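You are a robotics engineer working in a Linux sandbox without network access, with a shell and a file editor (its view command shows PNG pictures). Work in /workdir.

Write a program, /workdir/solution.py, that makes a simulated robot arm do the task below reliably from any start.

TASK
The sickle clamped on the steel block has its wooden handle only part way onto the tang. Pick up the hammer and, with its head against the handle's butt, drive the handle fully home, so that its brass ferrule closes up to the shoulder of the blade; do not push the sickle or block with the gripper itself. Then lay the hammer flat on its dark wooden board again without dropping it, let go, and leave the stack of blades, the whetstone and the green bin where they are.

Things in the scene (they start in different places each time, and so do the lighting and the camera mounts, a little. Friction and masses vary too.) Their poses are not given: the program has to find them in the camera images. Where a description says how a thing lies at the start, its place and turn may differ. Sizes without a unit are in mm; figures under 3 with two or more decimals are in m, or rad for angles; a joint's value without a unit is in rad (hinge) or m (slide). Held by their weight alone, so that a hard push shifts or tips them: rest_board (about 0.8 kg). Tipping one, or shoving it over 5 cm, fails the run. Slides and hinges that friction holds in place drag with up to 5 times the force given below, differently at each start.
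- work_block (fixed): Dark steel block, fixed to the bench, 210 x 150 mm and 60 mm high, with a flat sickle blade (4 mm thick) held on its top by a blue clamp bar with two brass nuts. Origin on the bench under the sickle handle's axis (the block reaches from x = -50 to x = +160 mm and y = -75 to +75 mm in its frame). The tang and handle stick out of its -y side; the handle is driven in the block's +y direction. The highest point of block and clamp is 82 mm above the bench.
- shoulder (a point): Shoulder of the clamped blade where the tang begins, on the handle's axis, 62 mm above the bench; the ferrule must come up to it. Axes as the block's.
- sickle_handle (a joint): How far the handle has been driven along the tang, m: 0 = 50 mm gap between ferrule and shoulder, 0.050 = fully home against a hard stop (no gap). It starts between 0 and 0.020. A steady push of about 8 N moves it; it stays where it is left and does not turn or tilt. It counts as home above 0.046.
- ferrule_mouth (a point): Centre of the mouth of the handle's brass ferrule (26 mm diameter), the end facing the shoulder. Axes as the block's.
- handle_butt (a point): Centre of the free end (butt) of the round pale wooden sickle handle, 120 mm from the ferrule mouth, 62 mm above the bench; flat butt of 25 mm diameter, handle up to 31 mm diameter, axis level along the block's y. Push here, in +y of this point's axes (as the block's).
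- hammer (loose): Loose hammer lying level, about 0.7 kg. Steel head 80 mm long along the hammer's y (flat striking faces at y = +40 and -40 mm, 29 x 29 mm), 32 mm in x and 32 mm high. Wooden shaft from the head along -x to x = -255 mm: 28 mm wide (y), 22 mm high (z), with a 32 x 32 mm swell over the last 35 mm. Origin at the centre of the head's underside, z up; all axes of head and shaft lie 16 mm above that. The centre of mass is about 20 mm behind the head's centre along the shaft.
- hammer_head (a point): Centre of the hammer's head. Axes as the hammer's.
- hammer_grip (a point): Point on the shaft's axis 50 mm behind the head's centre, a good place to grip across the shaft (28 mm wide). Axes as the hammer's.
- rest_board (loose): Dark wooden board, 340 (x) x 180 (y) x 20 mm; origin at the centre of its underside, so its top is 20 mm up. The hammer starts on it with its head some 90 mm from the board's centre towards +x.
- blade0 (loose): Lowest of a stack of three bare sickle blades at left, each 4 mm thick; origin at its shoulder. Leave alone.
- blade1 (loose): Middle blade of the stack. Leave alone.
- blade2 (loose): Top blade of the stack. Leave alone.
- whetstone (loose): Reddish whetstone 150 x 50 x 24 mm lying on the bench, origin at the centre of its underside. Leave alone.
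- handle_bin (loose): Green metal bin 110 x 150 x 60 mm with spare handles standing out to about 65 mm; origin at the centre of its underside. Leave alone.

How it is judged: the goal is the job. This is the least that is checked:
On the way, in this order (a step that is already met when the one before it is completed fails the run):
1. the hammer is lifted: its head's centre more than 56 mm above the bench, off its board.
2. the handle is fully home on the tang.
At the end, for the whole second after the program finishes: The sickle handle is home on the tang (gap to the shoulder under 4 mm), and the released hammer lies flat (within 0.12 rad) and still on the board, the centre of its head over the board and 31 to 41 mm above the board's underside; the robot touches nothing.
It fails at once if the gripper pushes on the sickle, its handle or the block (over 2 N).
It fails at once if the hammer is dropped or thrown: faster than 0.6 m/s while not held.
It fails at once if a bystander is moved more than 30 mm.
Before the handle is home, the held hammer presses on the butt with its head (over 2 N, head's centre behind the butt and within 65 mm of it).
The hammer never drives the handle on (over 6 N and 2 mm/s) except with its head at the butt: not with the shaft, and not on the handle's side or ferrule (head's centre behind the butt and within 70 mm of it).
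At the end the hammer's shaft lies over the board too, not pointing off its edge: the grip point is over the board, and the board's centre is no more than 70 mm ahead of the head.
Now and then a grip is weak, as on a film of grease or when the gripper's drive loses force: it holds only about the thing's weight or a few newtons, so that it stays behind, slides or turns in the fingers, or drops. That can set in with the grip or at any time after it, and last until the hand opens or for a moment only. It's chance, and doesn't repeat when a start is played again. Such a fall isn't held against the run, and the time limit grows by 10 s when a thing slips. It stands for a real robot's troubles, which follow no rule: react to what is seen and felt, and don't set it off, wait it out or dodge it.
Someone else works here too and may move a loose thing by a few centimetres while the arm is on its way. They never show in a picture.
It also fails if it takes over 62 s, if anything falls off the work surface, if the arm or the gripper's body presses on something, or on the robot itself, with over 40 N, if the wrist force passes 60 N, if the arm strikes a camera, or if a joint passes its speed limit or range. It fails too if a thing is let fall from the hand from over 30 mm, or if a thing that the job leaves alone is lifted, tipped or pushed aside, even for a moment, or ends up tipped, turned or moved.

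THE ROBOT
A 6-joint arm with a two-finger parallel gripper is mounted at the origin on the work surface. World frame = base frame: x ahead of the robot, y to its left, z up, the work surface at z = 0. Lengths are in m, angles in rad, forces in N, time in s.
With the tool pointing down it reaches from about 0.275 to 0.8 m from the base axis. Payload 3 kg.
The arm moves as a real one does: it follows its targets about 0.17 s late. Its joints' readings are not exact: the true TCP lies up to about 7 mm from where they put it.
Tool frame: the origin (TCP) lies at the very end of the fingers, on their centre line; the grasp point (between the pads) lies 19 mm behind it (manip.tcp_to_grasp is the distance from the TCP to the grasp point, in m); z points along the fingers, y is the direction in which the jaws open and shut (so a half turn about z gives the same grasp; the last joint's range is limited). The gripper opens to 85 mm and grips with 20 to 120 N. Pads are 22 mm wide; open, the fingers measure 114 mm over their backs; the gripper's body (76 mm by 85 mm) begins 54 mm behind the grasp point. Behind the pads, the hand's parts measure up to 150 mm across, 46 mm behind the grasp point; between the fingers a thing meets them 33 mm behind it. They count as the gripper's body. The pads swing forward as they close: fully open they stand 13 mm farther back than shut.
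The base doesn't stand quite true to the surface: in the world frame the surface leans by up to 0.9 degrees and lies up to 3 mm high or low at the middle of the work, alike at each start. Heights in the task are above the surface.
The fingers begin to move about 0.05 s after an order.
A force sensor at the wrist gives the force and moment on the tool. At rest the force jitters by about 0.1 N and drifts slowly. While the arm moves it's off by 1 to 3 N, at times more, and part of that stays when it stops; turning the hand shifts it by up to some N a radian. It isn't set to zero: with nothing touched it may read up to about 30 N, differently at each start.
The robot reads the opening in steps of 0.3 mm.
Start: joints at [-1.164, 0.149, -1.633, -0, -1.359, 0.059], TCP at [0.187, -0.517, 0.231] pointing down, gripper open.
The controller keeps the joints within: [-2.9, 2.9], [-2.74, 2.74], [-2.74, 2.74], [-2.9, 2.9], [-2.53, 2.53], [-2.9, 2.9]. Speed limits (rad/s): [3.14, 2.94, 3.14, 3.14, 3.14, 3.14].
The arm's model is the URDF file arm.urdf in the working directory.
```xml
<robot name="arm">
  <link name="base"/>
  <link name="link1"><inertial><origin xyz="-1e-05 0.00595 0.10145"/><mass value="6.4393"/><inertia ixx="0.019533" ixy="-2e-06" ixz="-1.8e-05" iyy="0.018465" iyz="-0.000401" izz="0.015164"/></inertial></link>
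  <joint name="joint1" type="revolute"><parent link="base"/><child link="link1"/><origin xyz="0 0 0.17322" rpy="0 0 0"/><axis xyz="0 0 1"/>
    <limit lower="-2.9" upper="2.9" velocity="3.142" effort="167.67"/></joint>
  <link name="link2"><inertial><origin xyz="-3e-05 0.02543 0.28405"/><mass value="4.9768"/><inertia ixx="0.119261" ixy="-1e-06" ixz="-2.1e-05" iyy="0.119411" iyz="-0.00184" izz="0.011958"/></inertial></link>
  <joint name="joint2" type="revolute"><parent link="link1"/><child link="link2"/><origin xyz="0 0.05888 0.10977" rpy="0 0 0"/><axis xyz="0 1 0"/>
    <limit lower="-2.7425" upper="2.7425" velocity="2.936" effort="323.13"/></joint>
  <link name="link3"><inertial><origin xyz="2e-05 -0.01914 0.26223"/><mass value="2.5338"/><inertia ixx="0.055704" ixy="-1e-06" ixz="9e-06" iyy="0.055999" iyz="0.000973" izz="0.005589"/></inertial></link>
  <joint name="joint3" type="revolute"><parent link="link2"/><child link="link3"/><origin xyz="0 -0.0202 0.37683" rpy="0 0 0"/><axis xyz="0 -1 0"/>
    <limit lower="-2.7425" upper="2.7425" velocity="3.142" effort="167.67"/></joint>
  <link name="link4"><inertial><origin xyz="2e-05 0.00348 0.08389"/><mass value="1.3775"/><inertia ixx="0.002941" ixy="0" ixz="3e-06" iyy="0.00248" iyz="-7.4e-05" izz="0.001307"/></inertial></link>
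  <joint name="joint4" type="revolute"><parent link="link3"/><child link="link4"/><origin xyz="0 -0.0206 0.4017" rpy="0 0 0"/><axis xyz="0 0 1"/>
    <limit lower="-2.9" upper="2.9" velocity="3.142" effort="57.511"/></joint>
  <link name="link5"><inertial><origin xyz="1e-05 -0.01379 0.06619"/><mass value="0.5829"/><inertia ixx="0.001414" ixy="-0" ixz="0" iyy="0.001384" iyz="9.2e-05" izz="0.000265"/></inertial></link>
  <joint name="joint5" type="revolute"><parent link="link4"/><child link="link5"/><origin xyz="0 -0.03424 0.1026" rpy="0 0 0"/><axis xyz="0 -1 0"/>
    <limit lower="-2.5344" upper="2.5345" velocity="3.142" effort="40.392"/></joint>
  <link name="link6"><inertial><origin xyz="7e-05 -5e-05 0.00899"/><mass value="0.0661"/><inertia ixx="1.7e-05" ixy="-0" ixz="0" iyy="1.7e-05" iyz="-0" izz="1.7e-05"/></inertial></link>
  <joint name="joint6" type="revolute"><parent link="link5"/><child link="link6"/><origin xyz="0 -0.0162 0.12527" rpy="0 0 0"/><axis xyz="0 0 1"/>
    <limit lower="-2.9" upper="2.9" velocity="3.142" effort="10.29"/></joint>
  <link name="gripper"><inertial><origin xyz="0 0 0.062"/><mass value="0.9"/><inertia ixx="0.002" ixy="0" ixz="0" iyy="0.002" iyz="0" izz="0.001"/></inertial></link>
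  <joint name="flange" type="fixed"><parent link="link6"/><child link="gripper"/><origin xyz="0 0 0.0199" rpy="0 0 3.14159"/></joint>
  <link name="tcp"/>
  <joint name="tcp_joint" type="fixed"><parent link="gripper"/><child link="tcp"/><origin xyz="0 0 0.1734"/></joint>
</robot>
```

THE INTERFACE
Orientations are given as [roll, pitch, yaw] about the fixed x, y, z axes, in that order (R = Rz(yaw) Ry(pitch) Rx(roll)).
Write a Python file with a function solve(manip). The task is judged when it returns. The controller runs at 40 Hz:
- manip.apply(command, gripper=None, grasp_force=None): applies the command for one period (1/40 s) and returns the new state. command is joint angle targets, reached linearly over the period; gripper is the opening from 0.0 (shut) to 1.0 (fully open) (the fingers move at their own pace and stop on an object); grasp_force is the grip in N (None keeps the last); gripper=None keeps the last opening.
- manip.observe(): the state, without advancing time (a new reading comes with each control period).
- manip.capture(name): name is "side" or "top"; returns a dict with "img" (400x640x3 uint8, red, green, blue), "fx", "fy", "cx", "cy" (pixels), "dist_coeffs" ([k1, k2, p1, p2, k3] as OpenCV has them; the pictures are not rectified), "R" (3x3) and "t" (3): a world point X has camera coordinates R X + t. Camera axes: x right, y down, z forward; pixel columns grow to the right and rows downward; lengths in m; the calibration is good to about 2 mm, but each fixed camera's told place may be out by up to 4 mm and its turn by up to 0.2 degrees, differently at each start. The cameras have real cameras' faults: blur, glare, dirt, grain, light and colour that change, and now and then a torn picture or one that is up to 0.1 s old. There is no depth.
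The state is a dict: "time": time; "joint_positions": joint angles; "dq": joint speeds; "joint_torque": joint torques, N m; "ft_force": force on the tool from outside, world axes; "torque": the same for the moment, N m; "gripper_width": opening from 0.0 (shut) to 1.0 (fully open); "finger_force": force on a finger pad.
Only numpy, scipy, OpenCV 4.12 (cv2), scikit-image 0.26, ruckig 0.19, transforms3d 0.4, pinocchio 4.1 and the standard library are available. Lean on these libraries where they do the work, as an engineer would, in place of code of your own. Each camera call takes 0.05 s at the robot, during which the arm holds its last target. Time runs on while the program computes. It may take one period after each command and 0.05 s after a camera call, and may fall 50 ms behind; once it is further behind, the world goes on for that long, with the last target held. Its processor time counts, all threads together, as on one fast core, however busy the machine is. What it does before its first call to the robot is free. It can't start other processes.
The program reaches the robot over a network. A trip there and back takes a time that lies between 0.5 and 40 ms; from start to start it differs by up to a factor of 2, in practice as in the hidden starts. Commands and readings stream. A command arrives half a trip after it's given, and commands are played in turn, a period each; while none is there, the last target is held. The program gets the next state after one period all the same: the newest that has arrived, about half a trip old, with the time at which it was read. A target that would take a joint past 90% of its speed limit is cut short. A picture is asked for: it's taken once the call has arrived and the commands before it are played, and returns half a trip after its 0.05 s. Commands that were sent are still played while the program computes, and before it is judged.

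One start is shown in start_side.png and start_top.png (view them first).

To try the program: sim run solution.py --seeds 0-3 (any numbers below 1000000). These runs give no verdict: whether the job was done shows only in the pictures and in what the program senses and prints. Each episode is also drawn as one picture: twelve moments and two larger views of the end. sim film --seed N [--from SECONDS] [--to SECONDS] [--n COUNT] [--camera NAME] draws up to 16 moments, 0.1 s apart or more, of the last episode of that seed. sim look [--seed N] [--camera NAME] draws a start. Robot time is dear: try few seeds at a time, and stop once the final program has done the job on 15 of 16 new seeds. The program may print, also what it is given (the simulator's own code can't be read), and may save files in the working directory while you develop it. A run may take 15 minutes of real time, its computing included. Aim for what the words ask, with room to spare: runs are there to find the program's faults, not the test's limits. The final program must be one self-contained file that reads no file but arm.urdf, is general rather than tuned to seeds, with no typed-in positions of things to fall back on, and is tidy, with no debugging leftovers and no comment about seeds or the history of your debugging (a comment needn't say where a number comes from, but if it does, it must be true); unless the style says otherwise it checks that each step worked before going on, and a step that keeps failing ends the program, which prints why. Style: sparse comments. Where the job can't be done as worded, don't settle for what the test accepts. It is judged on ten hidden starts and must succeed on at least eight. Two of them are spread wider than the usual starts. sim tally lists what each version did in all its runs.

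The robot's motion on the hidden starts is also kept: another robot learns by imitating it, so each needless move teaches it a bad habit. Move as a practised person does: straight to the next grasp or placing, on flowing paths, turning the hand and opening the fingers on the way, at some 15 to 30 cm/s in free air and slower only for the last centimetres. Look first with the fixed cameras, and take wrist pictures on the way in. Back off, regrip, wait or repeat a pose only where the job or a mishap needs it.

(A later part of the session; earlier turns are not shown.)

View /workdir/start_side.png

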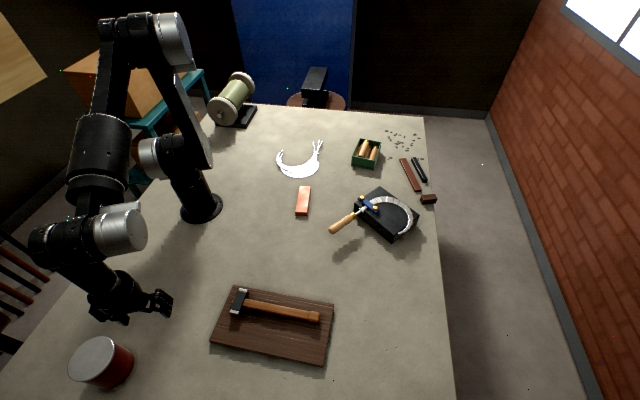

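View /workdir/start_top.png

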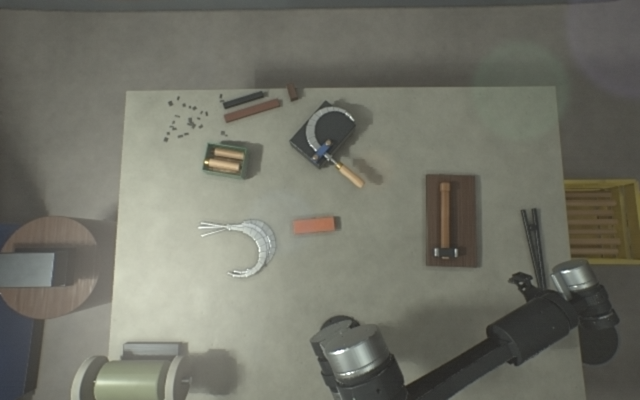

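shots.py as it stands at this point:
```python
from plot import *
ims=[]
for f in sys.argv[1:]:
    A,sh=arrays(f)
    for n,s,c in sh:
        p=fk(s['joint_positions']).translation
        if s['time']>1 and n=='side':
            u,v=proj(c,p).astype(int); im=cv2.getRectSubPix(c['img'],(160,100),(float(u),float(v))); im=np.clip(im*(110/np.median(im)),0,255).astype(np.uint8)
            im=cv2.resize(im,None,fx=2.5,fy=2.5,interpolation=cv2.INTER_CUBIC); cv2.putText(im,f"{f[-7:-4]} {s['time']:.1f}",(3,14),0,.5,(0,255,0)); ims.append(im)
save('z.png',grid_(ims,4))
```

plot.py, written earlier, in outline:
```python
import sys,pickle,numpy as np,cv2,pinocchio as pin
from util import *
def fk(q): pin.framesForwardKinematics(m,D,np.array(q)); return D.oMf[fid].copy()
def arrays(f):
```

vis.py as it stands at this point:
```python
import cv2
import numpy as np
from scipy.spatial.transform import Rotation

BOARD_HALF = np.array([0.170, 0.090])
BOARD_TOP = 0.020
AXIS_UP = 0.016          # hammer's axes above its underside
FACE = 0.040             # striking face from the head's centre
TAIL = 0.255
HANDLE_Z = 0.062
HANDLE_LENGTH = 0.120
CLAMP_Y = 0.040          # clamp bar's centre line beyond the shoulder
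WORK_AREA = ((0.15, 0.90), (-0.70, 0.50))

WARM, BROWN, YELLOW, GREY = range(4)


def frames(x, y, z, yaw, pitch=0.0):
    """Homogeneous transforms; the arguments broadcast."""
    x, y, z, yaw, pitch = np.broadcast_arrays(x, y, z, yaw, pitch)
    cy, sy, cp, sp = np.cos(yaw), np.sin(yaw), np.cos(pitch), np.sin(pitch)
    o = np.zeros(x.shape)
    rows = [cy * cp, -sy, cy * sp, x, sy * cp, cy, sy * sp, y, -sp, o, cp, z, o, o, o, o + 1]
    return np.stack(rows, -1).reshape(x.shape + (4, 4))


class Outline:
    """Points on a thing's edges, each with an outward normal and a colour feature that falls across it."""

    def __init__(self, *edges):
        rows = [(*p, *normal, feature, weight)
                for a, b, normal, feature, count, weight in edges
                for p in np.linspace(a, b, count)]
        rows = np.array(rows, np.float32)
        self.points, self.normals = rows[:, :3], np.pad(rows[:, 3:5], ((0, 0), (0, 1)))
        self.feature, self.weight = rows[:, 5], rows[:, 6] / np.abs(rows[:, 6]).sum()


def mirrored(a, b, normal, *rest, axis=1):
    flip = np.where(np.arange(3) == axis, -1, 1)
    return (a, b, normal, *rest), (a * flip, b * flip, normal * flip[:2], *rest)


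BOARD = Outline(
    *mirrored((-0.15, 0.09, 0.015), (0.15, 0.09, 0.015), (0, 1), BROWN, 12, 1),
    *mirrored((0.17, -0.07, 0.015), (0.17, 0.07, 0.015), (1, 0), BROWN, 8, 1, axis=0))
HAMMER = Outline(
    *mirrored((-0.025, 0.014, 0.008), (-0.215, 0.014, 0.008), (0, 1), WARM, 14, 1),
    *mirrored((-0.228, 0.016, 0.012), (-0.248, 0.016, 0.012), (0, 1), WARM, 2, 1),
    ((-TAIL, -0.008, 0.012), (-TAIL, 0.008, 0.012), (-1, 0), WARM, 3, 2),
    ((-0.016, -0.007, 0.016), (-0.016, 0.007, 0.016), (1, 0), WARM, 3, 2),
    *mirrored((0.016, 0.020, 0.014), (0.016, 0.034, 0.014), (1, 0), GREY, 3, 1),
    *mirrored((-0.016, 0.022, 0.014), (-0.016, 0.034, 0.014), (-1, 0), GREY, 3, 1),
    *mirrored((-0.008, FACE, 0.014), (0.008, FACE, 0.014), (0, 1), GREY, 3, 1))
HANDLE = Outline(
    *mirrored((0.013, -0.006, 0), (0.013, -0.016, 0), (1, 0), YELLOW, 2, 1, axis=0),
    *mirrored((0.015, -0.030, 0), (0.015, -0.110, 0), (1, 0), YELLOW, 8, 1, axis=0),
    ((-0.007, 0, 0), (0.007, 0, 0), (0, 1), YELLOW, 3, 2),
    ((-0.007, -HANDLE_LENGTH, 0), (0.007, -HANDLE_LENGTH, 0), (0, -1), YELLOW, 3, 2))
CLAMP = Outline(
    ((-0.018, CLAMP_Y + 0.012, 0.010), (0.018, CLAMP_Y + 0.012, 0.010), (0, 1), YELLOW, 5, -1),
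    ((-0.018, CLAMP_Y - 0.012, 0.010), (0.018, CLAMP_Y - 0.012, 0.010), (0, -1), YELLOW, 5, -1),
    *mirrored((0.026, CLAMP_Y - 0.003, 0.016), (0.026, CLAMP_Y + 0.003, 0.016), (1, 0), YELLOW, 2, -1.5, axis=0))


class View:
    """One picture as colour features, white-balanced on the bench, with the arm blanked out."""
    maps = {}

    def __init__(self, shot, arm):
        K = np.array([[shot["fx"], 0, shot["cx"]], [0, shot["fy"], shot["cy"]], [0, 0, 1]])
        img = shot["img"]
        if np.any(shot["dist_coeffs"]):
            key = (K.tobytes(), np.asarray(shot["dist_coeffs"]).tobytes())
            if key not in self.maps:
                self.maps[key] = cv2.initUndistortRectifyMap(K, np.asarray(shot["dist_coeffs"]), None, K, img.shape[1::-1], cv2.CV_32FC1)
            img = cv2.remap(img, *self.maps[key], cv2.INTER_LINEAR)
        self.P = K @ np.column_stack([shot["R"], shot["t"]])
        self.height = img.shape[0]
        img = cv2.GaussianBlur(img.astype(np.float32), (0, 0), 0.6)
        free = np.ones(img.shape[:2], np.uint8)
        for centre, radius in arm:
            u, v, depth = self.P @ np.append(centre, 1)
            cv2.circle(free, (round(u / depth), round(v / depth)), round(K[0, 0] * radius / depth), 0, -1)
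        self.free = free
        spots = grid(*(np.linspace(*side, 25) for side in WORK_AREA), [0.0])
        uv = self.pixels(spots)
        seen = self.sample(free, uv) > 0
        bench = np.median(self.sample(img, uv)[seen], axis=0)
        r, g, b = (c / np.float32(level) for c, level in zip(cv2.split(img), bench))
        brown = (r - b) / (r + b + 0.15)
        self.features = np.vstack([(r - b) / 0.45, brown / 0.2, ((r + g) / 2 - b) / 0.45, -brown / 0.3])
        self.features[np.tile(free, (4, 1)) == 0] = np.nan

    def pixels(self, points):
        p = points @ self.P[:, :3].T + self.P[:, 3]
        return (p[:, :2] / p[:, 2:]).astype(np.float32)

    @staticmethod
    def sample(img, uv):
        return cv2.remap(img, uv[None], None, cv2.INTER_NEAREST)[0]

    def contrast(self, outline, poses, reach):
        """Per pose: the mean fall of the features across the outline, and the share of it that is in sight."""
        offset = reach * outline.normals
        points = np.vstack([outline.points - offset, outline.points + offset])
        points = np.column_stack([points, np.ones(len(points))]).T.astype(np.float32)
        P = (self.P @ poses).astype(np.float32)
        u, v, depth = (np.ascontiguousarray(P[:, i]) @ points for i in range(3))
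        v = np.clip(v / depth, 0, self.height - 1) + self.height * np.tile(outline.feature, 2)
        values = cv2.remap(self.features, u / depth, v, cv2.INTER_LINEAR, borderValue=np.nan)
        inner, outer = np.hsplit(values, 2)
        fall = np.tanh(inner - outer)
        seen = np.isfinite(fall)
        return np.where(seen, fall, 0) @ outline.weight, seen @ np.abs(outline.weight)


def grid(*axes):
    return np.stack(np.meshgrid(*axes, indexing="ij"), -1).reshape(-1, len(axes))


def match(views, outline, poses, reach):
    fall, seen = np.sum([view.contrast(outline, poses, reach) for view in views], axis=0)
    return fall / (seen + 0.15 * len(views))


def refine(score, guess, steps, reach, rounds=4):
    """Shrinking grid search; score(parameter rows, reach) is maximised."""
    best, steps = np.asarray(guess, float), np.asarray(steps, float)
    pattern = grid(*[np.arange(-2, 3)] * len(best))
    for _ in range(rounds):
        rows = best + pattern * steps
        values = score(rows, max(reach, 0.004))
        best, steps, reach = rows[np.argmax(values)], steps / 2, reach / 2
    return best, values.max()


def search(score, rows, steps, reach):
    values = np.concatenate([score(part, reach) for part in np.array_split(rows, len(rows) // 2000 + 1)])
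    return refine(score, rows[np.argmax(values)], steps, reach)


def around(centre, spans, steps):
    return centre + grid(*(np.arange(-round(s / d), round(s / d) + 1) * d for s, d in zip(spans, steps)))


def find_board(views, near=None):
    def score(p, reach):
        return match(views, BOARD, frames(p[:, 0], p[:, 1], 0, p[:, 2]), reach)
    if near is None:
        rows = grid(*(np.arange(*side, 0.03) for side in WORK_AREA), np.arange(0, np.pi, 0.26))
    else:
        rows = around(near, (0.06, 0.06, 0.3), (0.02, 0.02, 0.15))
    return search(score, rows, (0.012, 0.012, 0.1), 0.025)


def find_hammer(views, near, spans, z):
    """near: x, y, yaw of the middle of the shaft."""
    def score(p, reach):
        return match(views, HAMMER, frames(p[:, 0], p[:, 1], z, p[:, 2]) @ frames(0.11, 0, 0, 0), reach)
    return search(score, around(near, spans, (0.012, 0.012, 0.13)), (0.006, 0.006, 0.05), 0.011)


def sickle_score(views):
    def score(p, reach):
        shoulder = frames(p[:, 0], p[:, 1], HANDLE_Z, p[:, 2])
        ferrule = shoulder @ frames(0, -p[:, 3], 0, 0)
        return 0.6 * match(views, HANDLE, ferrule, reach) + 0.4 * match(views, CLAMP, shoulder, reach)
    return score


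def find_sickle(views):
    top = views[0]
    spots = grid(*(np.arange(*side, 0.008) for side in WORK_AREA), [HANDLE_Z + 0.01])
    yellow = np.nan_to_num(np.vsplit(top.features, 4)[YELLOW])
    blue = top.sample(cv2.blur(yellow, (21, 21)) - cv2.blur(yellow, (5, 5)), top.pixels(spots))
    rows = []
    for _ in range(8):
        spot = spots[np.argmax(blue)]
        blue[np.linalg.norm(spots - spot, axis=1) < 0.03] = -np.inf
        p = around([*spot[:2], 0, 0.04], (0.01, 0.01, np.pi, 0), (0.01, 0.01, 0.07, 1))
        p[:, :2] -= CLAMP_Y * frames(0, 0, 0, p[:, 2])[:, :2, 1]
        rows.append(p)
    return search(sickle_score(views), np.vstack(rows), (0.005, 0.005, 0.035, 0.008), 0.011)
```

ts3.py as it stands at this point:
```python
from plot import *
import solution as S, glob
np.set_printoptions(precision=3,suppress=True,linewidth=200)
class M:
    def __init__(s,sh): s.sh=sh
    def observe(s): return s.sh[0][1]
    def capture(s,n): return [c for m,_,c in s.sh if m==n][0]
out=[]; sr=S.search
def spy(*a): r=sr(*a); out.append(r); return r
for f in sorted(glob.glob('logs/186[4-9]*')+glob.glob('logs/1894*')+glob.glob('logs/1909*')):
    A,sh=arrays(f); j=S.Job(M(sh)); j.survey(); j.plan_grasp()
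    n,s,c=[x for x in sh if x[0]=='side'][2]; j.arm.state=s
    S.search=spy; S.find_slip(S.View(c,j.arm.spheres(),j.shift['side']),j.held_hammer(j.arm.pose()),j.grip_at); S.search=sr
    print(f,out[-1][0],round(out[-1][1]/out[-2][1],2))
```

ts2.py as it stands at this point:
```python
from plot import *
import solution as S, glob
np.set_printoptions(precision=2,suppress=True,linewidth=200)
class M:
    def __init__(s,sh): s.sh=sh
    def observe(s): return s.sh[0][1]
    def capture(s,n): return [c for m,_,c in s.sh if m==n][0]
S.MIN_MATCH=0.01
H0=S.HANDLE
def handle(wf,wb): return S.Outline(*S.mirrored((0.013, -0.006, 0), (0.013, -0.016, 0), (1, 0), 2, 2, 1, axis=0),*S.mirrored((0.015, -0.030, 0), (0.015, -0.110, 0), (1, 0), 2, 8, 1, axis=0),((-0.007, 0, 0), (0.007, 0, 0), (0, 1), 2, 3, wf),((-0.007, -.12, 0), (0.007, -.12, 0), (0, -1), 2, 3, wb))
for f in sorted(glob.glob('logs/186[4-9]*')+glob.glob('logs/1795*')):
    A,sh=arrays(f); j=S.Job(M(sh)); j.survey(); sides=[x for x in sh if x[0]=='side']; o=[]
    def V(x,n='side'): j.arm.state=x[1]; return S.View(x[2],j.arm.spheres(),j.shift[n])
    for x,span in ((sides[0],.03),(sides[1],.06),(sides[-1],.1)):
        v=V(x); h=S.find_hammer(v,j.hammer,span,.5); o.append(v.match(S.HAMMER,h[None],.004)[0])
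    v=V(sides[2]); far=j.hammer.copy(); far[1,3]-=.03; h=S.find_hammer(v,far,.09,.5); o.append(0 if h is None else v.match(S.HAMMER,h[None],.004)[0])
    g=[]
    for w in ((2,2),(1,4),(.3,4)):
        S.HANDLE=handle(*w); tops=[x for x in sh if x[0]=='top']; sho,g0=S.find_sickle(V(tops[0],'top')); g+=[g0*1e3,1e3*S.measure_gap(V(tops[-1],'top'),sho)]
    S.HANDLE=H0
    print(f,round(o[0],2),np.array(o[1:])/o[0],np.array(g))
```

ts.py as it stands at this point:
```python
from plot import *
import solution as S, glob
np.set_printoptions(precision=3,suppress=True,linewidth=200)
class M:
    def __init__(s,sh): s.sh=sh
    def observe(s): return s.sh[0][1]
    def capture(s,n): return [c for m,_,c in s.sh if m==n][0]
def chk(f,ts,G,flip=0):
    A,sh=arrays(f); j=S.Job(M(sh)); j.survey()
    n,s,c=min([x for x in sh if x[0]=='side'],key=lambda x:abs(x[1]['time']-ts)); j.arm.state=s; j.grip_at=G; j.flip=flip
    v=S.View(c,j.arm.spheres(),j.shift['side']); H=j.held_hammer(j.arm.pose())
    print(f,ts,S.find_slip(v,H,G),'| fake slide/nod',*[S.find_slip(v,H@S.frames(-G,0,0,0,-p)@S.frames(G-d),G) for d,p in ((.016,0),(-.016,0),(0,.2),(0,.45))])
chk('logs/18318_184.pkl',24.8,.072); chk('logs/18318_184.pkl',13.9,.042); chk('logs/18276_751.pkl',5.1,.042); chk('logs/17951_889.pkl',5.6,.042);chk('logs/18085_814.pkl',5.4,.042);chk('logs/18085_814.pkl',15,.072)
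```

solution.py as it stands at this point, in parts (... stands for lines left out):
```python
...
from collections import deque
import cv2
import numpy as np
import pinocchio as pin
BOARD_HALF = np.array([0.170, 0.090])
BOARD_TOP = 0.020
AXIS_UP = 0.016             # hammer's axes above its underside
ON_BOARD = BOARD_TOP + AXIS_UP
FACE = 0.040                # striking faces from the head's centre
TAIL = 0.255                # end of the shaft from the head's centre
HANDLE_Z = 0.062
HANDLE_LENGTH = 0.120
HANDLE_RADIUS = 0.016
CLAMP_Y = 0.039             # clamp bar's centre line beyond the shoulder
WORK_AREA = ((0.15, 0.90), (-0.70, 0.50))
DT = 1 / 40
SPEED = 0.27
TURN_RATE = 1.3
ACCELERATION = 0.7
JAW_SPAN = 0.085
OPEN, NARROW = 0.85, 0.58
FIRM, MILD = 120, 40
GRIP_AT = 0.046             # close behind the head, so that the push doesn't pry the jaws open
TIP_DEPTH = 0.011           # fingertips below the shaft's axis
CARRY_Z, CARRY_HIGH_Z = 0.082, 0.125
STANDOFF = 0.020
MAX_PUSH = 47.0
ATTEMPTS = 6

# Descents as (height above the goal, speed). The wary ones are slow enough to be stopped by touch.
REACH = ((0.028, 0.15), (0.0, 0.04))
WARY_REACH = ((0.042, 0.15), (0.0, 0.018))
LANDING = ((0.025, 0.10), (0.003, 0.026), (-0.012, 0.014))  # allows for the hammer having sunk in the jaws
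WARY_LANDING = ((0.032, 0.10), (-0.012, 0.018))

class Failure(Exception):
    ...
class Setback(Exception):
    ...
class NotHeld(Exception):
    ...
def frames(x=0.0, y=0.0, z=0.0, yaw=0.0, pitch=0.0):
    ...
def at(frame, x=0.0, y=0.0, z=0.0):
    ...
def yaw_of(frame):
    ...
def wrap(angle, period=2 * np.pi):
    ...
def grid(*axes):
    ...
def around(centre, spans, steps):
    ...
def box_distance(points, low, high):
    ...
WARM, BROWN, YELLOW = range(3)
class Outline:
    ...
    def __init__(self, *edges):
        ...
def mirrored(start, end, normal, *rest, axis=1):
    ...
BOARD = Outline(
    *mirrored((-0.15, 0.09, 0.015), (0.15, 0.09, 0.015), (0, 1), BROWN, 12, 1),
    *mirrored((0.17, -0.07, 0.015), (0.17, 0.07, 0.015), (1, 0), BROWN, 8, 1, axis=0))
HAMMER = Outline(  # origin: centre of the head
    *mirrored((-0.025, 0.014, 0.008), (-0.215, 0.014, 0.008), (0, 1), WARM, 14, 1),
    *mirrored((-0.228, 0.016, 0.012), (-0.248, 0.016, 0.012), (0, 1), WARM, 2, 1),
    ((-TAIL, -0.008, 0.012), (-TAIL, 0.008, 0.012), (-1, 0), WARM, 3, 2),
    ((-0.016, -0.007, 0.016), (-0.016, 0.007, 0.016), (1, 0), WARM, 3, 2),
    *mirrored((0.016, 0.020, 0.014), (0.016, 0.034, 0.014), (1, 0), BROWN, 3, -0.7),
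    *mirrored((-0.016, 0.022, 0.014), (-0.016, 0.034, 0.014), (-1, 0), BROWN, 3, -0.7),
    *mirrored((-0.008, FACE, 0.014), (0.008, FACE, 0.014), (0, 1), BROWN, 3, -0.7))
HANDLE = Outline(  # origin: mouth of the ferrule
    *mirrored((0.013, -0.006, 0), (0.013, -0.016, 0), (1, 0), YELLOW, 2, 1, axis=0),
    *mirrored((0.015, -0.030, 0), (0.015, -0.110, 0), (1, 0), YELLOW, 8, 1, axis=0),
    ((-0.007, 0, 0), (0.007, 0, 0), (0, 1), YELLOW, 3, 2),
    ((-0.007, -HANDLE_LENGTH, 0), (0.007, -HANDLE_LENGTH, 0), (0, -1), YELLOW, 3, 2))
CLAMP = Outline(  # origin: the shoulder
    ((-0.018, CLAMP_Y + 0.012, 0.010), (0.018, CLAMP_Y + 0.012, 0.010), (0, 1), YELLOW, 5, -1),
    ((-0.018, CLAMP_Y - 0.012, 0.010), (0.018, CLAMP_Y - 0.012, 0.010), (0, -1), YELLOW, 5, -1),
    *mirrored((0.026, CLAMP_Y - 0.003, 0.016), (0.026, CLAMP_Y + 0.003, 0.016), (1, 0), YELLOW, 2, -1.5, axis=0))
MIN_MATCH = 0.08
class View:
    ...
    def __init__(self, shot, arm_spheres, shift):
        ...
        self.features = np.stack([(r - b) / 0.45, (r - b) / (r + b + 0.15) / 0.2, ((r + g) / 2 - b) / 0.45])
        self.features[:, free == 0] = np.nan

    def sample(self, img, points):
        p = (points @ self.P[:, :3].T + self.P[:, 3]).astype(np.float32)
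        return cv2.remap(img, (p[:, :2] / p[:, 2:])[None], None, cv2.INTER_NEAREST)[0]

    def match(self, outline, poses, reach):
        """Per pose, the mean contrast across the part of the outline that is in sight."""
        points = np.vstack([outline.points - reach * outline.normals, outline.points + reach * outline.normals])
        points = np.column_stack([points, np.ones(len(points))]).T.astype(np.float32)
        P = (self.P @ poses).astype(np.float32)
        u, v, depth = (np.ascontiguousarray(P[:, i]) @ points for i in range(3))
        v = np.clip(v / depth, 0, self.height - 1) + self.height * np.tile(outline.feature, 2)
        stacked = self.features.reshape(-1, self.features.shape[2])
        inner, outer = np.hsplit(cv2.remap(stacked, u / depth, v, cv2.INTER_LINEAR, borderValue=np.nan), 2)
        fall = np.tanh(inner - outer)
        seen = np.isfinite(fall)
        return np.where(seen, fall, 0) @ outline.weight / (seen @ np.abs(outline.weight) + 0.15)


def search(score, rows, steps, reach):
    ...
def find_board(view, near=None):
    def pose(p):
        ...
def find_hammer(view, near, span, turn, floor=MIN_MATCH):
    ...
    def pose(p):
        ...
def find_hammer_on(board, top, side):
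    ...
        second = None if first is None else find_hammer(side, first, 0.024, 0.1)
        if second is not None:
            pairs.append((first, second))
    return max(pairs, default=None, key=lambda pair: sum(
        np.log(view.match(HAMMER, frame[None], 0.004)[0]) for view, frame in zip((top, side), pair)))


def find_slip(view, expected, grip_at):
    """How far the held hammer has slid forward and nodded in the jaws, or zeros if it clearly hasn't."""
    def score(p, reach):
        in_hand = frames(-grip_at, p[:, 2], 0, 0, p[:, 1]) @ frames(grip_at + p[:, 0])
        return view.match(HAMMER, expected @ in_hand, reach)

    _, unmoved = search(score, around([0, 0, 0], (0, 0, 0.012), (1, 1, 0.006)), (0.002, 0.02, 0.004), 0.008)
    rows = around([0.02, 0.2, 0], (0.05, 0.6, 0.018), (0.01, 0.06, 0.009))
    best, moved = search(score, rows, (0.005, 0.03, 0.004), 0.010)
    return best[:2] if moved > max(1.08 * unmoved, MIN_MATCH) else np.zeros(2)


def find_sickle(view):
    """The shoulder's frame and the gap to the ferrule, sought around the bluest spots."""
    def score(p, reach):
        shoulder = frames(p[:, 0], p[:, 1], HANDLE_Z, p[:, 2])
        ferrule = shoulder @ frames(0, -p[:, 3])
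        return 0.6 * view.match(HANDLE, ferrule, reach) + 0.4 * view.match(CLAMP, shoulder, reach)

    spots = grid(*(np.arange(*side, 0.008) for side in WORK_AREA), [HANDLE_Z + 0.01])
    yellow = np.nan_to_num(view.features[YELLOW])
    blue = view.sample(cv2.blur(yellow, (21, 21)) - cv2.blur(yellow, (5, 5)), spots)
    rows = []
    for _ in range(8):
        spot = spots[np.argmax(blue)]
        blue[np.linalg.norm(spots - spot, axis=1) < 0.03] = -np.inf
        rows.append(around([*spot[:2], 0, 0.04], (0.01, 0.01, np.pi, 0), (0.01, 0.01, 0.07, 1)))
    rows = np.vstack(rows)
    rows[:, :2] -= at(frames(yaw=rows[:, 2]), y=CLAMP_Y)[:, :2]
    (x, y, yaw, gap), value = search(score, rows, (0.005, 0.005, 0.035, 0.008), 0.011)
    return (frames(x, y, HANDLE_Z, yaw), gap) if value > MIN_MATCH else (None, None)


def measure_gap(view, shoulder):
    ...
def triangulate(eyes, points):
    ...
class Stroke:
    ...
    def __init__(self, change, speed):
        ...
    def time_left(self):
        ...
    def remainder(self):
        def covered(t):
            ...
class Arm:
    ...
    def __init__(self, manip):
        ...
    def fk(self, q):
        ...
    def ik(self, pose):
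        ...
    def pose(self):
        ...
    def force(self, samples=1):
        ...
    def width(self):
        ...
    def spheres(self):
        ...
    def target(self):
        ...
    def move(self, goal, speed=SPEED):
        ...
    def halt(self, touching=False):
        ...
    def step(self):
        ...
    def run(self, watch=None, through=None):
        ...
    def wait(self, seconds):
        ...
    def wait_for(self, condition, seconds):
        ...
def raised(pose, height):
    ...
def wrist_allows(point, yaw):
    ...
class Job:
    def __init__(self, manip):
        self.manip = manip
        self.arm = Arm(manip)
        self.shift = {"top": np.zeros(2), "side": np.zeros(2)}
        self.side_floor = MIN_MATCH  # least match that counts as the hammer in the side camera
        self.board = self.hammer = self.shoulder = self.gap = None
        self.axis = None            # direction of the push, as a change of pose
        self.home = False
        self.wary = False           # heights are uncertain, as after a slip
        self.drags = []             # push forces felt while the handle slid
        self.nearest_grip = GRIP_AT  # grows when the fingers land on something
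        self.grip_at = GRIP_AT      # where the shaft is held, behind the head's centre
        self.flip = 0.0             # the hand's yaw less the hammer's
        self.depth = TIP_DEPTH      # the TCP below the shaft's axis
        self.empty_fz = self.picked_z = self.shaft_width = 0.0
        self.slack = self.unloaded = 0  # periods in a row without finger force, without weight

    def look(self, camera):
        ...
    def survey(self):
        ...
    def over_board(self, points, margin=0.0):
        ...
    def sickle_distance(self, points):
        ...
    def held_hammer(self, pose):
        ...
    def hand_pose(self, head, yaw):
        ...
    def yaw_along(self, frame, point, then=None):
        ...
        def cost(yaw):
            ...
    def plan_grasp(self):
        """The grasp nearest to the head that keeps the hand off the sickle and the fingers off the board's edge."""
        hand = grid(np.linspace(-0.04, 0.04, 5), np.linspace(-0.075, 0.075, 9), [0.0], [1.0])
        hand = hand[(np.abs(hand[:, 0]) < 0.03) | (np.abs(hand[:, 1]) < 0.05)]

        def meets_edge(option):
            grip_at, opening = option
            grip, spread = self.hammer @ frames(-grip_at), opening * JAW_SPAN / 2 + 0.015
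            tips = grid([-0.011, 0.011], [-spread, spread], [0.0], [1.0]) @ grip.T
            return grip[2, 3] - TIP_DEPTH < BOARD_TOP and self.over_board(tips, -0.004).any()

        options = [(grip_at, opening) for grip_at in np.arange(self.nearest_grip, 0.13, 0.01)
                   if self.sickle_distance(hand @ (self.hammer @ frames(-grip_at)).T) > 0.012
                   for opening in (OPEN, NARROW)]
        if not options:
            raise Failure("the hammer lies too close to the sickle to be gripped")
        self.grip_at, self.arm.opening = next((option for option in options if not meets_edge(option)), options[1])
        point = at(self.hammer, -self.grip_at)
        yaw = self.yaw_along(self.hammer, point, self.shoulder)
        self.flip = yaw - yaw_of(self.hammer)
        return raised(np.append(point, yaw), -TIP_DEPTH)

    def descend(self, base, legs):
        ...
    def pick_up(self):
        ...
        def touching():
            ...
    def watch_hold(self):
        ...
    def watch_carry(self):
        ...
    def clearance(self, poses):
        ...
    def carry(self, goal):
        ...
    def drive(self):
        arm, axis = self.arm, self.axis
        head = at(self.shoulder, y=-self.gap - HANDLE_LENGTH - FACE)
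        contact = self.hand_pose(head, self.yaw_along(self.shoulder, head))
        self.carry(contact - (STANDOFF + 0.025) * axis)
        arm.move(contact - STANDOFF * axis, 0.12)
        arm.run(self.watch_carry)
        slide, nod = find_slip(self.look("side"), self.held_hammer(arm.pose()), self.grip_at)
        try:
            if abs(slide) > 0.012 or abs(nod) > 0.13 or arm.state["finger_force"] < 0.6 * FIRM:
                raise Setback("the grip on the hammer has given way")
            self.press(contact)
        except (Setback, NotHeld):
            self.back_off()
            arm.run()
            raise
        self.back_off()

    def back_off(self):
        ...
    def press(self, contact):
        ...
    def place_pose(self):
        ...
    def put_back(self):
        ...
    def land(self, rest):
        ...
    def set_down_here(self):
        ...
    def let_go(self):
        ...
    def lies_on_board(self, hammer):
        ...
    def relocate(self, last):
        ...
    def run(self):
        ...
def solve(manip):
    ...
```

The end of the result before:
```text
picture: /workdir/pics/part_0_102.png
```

```bash
cd /workdir; cat solution.py devtail.txt > dev.py; sim run dev.py --seeds 102 | tee o1; python shots.py $(grep -o 'logs/.*pkl' o1)
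```

View /workdir/z.png

```text
seed 102: ran (50.77 s)
  peaks (forces smoothed over 0.04 s; joint_speed as a share of its limit): {'wrist_N': 24.54, 'joint_speed': 0.43}
  printed:
      0.0 find_sickle [array([ 0.4844,  0.0011,  0.062 , -0.5513]), np.float64(0.037000000000000005)]
      0.0 find_hammer_on [array([ 0.4998, -0.2794,  0.036 ,  0.2787]), array([ 0.4996, -0.2929,  0.036 ,  0.285 ])]
      0.0 find_sickle [array([ 0.4844,  0.0011,  0.062 , -0.5513]), np.float64(0.037000000000000005)]
      0.0 grasp [ 0.4555 -0.299   0.025   0.2788] 0.046 0.85
      4.9 find_slip [-0.0438 -0.19  ]
    Taking a new grip: the grip on the hammer has given way.
      8.6 measure_gap 0.03700000000000004
      9.5 grasp [ 0.4654 -0.2736  0.025   0.2038] 0.046 0.85
      12.9 find_slip [-0.0431 -0.1937]
    Taking a new grip: the grip on the hammer has given way.
      16.6 measure_gap 0.03700000000000004
      17.5 grasp [ 0.4667 -0.2698  0.025   0.2163] 0.046 0.85
      20.9 find_slip [-0.0475 -0.1975]
    Taking a new grip: the grip on the hammer has given way.
      24.6 measure_gap 0.03700000000000004
      25.4 grasp [ 0.4676 -0.2697  0.025   0.2103] 0.046 0.85
      28.9 find_slip [-0.0488 -0.205 ]
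    Taking a new grip: the grip on the hammer has given way.
      32.6 measure_gap 0.03700000000000004
      33.4 grasp [ 0.4684 -0.2697  0.025   0.2102] 0.046 0.85
      36.8 find_slip [-0.0488 -0.205 ]
    Taking a new grip: the grip on the hammer has given way.
      40.5 measure_gap 0.03700000000000004
      41.4 grasp [ 0.4676 -0.2696  0.025   0.21  ] 0.046 0.85
      44.8 find_slip [-0.0469 -0.2012]
    Taking a new grip: the grip on the hammer has given way.
      48.5 measure_gap 0.03700000000000004
    Stopped: the job isn't done after 6 attempts.
    logs/19643_922.pkl
      drag []
seed 102 drawn, picture: /workdir/pics/film_74_102.png
1 run
```

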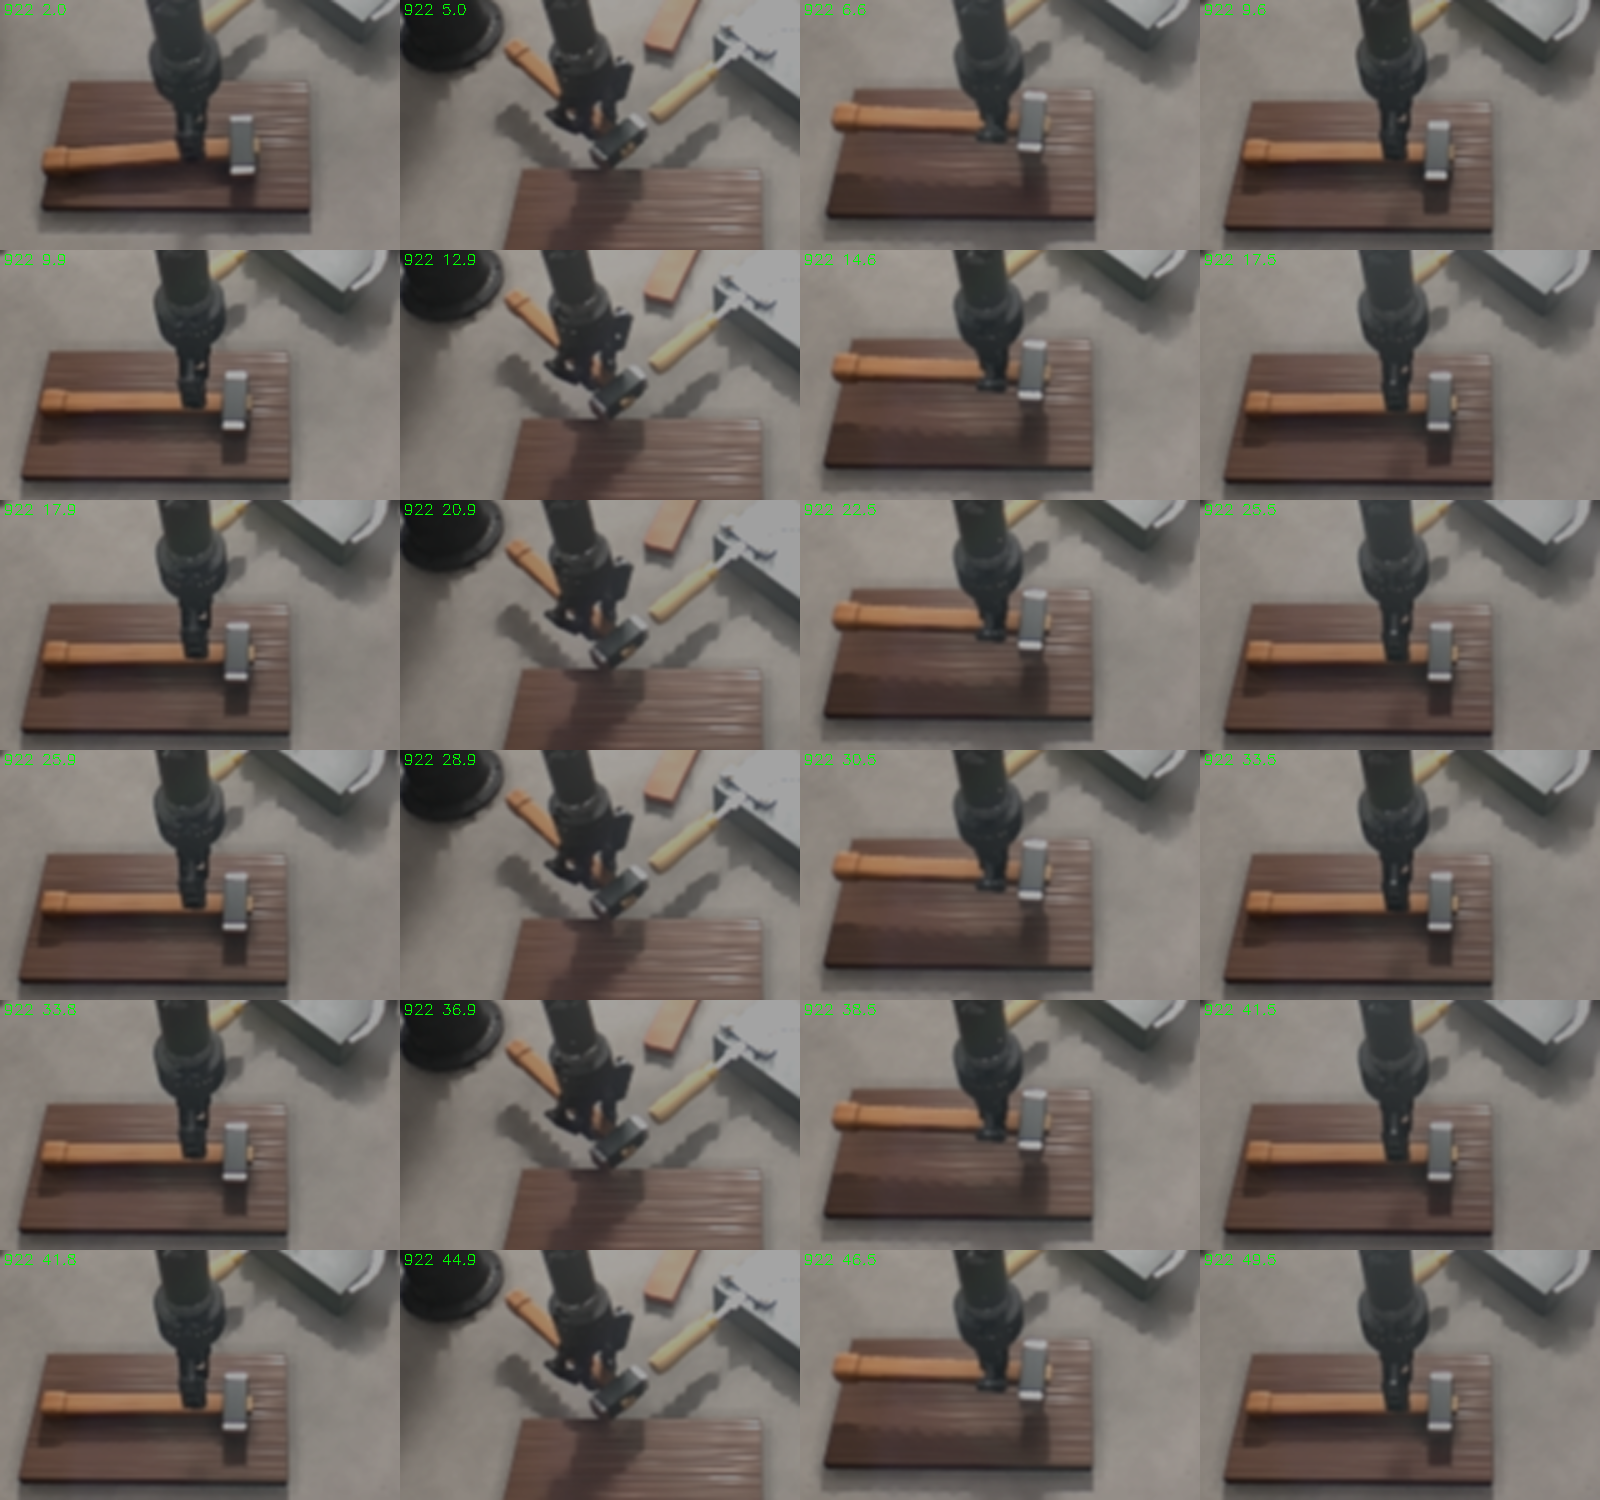

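```bash
cd /workdir; python - <<'E'
s=open('solution.py').read()
def rep(a,b):
    global s
    assert s.count(a)==1,a
    s=s.replace(a,b)
def between(a,b,new):
    global s
    i=s.index(a); j=s.index(b,i); s=s[:i]+new+s[j:]
rep('''    def match(self, outline, poses, reach):
        """Per pose, the mean contrast across the part of the outline that is in sight."""
''','''    def contrast(self, outline, poses, reach):
        """Per pose, the summed contrast across the outline, and the share of the outline that is in sight."""
''')
rep('''        return np.where(seen, fall, 0) @ outline.weight / (seen @ np.abs(outline.weight) + 0.15)
''','''        return np.where(seen, fall, 0) @ outline.weight, seen @ np.abs(outline.weight)

    def match(self, outline, poses, reach):
        total, in_sight = self.contrast(outline, poses, reach)
        return total / (in_sight + 0.15)
''')
between("def find_slip(","def find_sickle(",'''def find_slip(view, expected, grip_at):
    """How far the held hammer has slid forward and nodded in the jaws; zeros unless the picture is clear on it."""
    def score(p, reach):
        in_hand = frames(-grip_at, p[:, 2], 0, 0, p[:, 1]) @ frames(grip_at + p[:, 0])
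        possible = (grip_at + p[:, 0] > 0.025) & (p[:, 1] > -0.12)
        return view.contrast(HAMMER, expected @ in_hand, reach)[0] * possible

    _, unmoved = search(score, around([0, 0, 0], (0, 0, 0.012), (1, 1, 0.006)), (0.002, 0.02, 0.004), 0.008)
    rows = around([0.03, 0.35, 0], (0.05, 0.45, 0.018), (0.01, 0.06, 0.009))
    best, moved = search(score, rows, (0.005, 0.03, 0.004), 0.010)
    return best[:2] if moved > max(1.15 * unmoved, MIN_MATCH) else np.zeros(2)


''')
rep('''        slide, nod = find_slip(self.look("side"), self.held_hammer(arm.pose()), self.grip_at)
        try:
            if abs(slide) > 0.012 or abs(nod) > 0.13 or arm.state''','''        slip = find_slip(self.look("side"), self.held_hammer(arm.pose()), self.grip_at)
        # A reading that comes back after a fresh grip is the camera's error, not a slip.
        slipped = np.any(np.abs(slip) > SLIP_LIMITS) and np.any(np.abs(slip - self.last_slip) > SLIP_LIMITS)
        self.last_slip = slip
        try:
            if slipped or arm.state''')
rep("MAX_PUSH = 47.0\n","MAX_PUSH = 47.0\nSLIP_LIMITS = (0.012, 0.13)  # slide and nod in the jaws\n")
rep("        self.nearest_grip = GRIP_AT  # grows","        self.last_slip = np.zeros(2)\n        self.nearest_grip = GRIP_AT  # grows")
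rep("        hand = hand[(np.abs(hand[:, 0]) < 0.03) | (np.abs(hand[:, 1]) < 0.05)]\n","")
open('solution.py','w').write(s)
E
cat > ts3.py <<'E'
from plot import *
import solution as S, glob
np.set_printoptions(precision=3,suppress=True,linewidth=200)
class M:
    def __init__(s,sh): s.sh=sh
    def observe(s): return s.sh[0][1]
    def capture(s,n): return [c for m,_,c in s.sh if m==n][0]
out=[]; sr=S.search
def spy(*a): r=sr(*a); out.append(r); return r
L=[(f,2,.046) for f in sorted(glob.glob('logs/186[4-9]*')+glob.glob('logs/1894*')+glob.glob('logs/190[89]*'))]+[(f,2,.042) for f in glob.glob('logs/1795*')+['logs/18085_814.pkl']]+[('logs/19643_922.pkl',i,.046) for i in (2,6,10,14,18,22)]+[('logs/19106_576.pkl',2,.046)]
for f,i,G in L:
    A,sh=arrays(f); j=S.Job(M(sh)); j.survey(); j.plan_grasp(); j.grip_at=G
    n,s,c=[x for x in sh if x[0]=='side'][i]; j.arm.state=s; v=S.View(c,j.arm.spheres(),j.shift['side']); H=j.held_hammer(j.arm.pose())
    S.search=spy; S.find_slip(v,H,G); S.search=sr
    print(f,out[-1][0],round(out[-1][1],2),round(out[-1][1]/out[-2][1],2),'| fake',*[S.find_slip(v,H@S.frames(-G,0,0,0,-p)@S.frames(G-d),G) for d,p in ((.025,0),(0,.25),(0,.5))])
E
python ts3.py
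```

```text
logs/18646_111.pkl [-0.002 -0.003 -0.003] 0.3 0.99 | fake [ 0.024 -0.021] [-0.001  0.253] [-0.001  0.504]
logs/18646_938.pkl [0.005 0.05  0.001] 0.38 1.0 | fake [0.03  0.046] [0.005 0.301] [0.005 0.545]
logs/18647_672.pkl [ 0.     0.016 -0.005] 0.26 1.0 | fake [0.025 0.027] [0.    0.267] [0.    0.515]
logs/18647_776.pkl [ 0.006 -0.003  0.004] 0.36 0.99 | fake [0.029 0.027] [0.006 0.264] [0.006 0.511]
logs/18667_289.pkl [-0.003 -0.018  0.003] 0.29 0.99 | fake [ 0.022 -0.018] [-0.002  0.237] [-0.003  0.477]
logs/18667_357.pkl [-0.001  0.046 -0.004] 0.21 0.97 | fake [0.024 0.042] [-0.001  0.294] [-0.001  0.549]
logs/18669_0.pkl [ 0.001 -0.021  0.002] 0.35 1.0 | fake [ 0.026 -0.018] [0.001 0.23 ] [0.001 0.489]
logs/18669_182.pkl [-0.001 -0.044  0.004] 0.21 1.0 | fake [ 0.024 -0.04 ] [-0.001  0.207] [-0.001  0.447]
logs/18690_120.pkl [0.001 0.016 0.   ] 0.15 0.99 | fake [0.028 0.035] [0.002 0.26 ] [0.002 0.511]
logs/18691_283.pkl [ 0.002  0.009 -0.007] 0.38 0.99 | fake [0.028 0.024] [0.002 0.26 ] [0.002 0.511]
logs/18692_756.pkl [ 0.001  0.005 -0.004] 0.32 1.0 | fake [0.026 0.001] [0.001 0.23 ] [0.001 0.489]
logs/18693_397.pkl [-0.001 -0.074  0.005] 0.34 1.01 | fake [ 0.026 -0.025] [-0.001  0.181] [-0.001  0.47 ]
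logs/18941_236.pkl [-0.001  0.009 -0.001] 0.26 1.0 | fake [0.024 0.012] [-0.001  0.268] [-0.001  0.523]
logs/18943_556.pkl [-0.001 -0.003  0.002] 0.15 0.97 | fake [ 0.024 -0.003] [-0.001  0.249] [-0.001  0.496]
logs/19082_169.pkl [-0.004  0.042  0.013] 0.31 1.01 | fake [0.022 0.069] [-0.003  0.29 ] [-0.004  0.537]
logs/19091_994.pkl [-0.001 -0.014 -0.002] 0.4 1.0 | fake [ 0.024 -0.014] [-0.001  0.234] [-0.001  0.485]
logs/19093_877.pkl [0.006 0.027 0.001] 0.29 0.99 | fake [0.031 0.027] [0.006 0.271] [0.006 0.523]
logs/17950_290.pkl [ 0.004  0.005 -0.002] 0.4 1.0 | fake [0.031 0.035] [0.004 0.252] [0.004 0.508]
logs/17951_889.pkl [-0.006 -0.014  0.004] 0.24 1.0 | fake [ 0.019 -0.018] [-0.006  0.23 ] [-0.006  0.485]
logs/17950_756.pkl [-0.001  0.009 -0.003] 0.36 1.0 | fake [0.024 0.027] [-0.001  0.271] [-0.001  0.519]
logs/17951_998.pkl [ 0.002  0.057 -0.007] 0.33 0.99 | fake [0.027 0.05 ] [0.002 0.305] [0.002 0.556]
logs/18085_814.pkl [-0.002 -0.021 -0.004] 0.21 1.0 | fake [ 0.023 -0.021] [-0.002  0.234] [-0.002  0.481]
logs/19643_922.pkl [-0.003 -0.018 -0.002] 0.13 1.02 | fake [ 0.023 -0.029] [-0.003  0.237] [0.003 0.515]
logs/19643_922.pkl [ 0.004  0.005 -0.001] 0.13 1.0 | fake [0.029 0.005] [0.004 0.253] [0.004 0.504]
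logs/19643_922.pkl [ 0.004  0.02  -0.001] 0.13 0.99 | fake [0.029 0.001] [0.004 0.271] [0.004 0.519]
logs/19643_922.pkl [-0.002 -0.025  0.002] 0.14 1.0 | fake [ 0.024 -0.025] [0.004 0.256] [0.004 0.504]
logs/19643_922.pkl [ 0.004 -0.01   0.003] 0.13 0.99 | fake [ 0.028 -0.01 ] [0.003 0.237] [0.004 0.496]
logs/19643_922.pkl [-0.002 -0.029  0.002] 0.14 1.01 | fake [ 0.024 -0.033] [0.004 0.253] [0.004 0.5  ]
logs/19106_576.pkl [-0.004  0.252 -0.006] 0.38 1.24 | fake [0.022 0.222] [-0.004  0.508] [-0.003  0.684]
```

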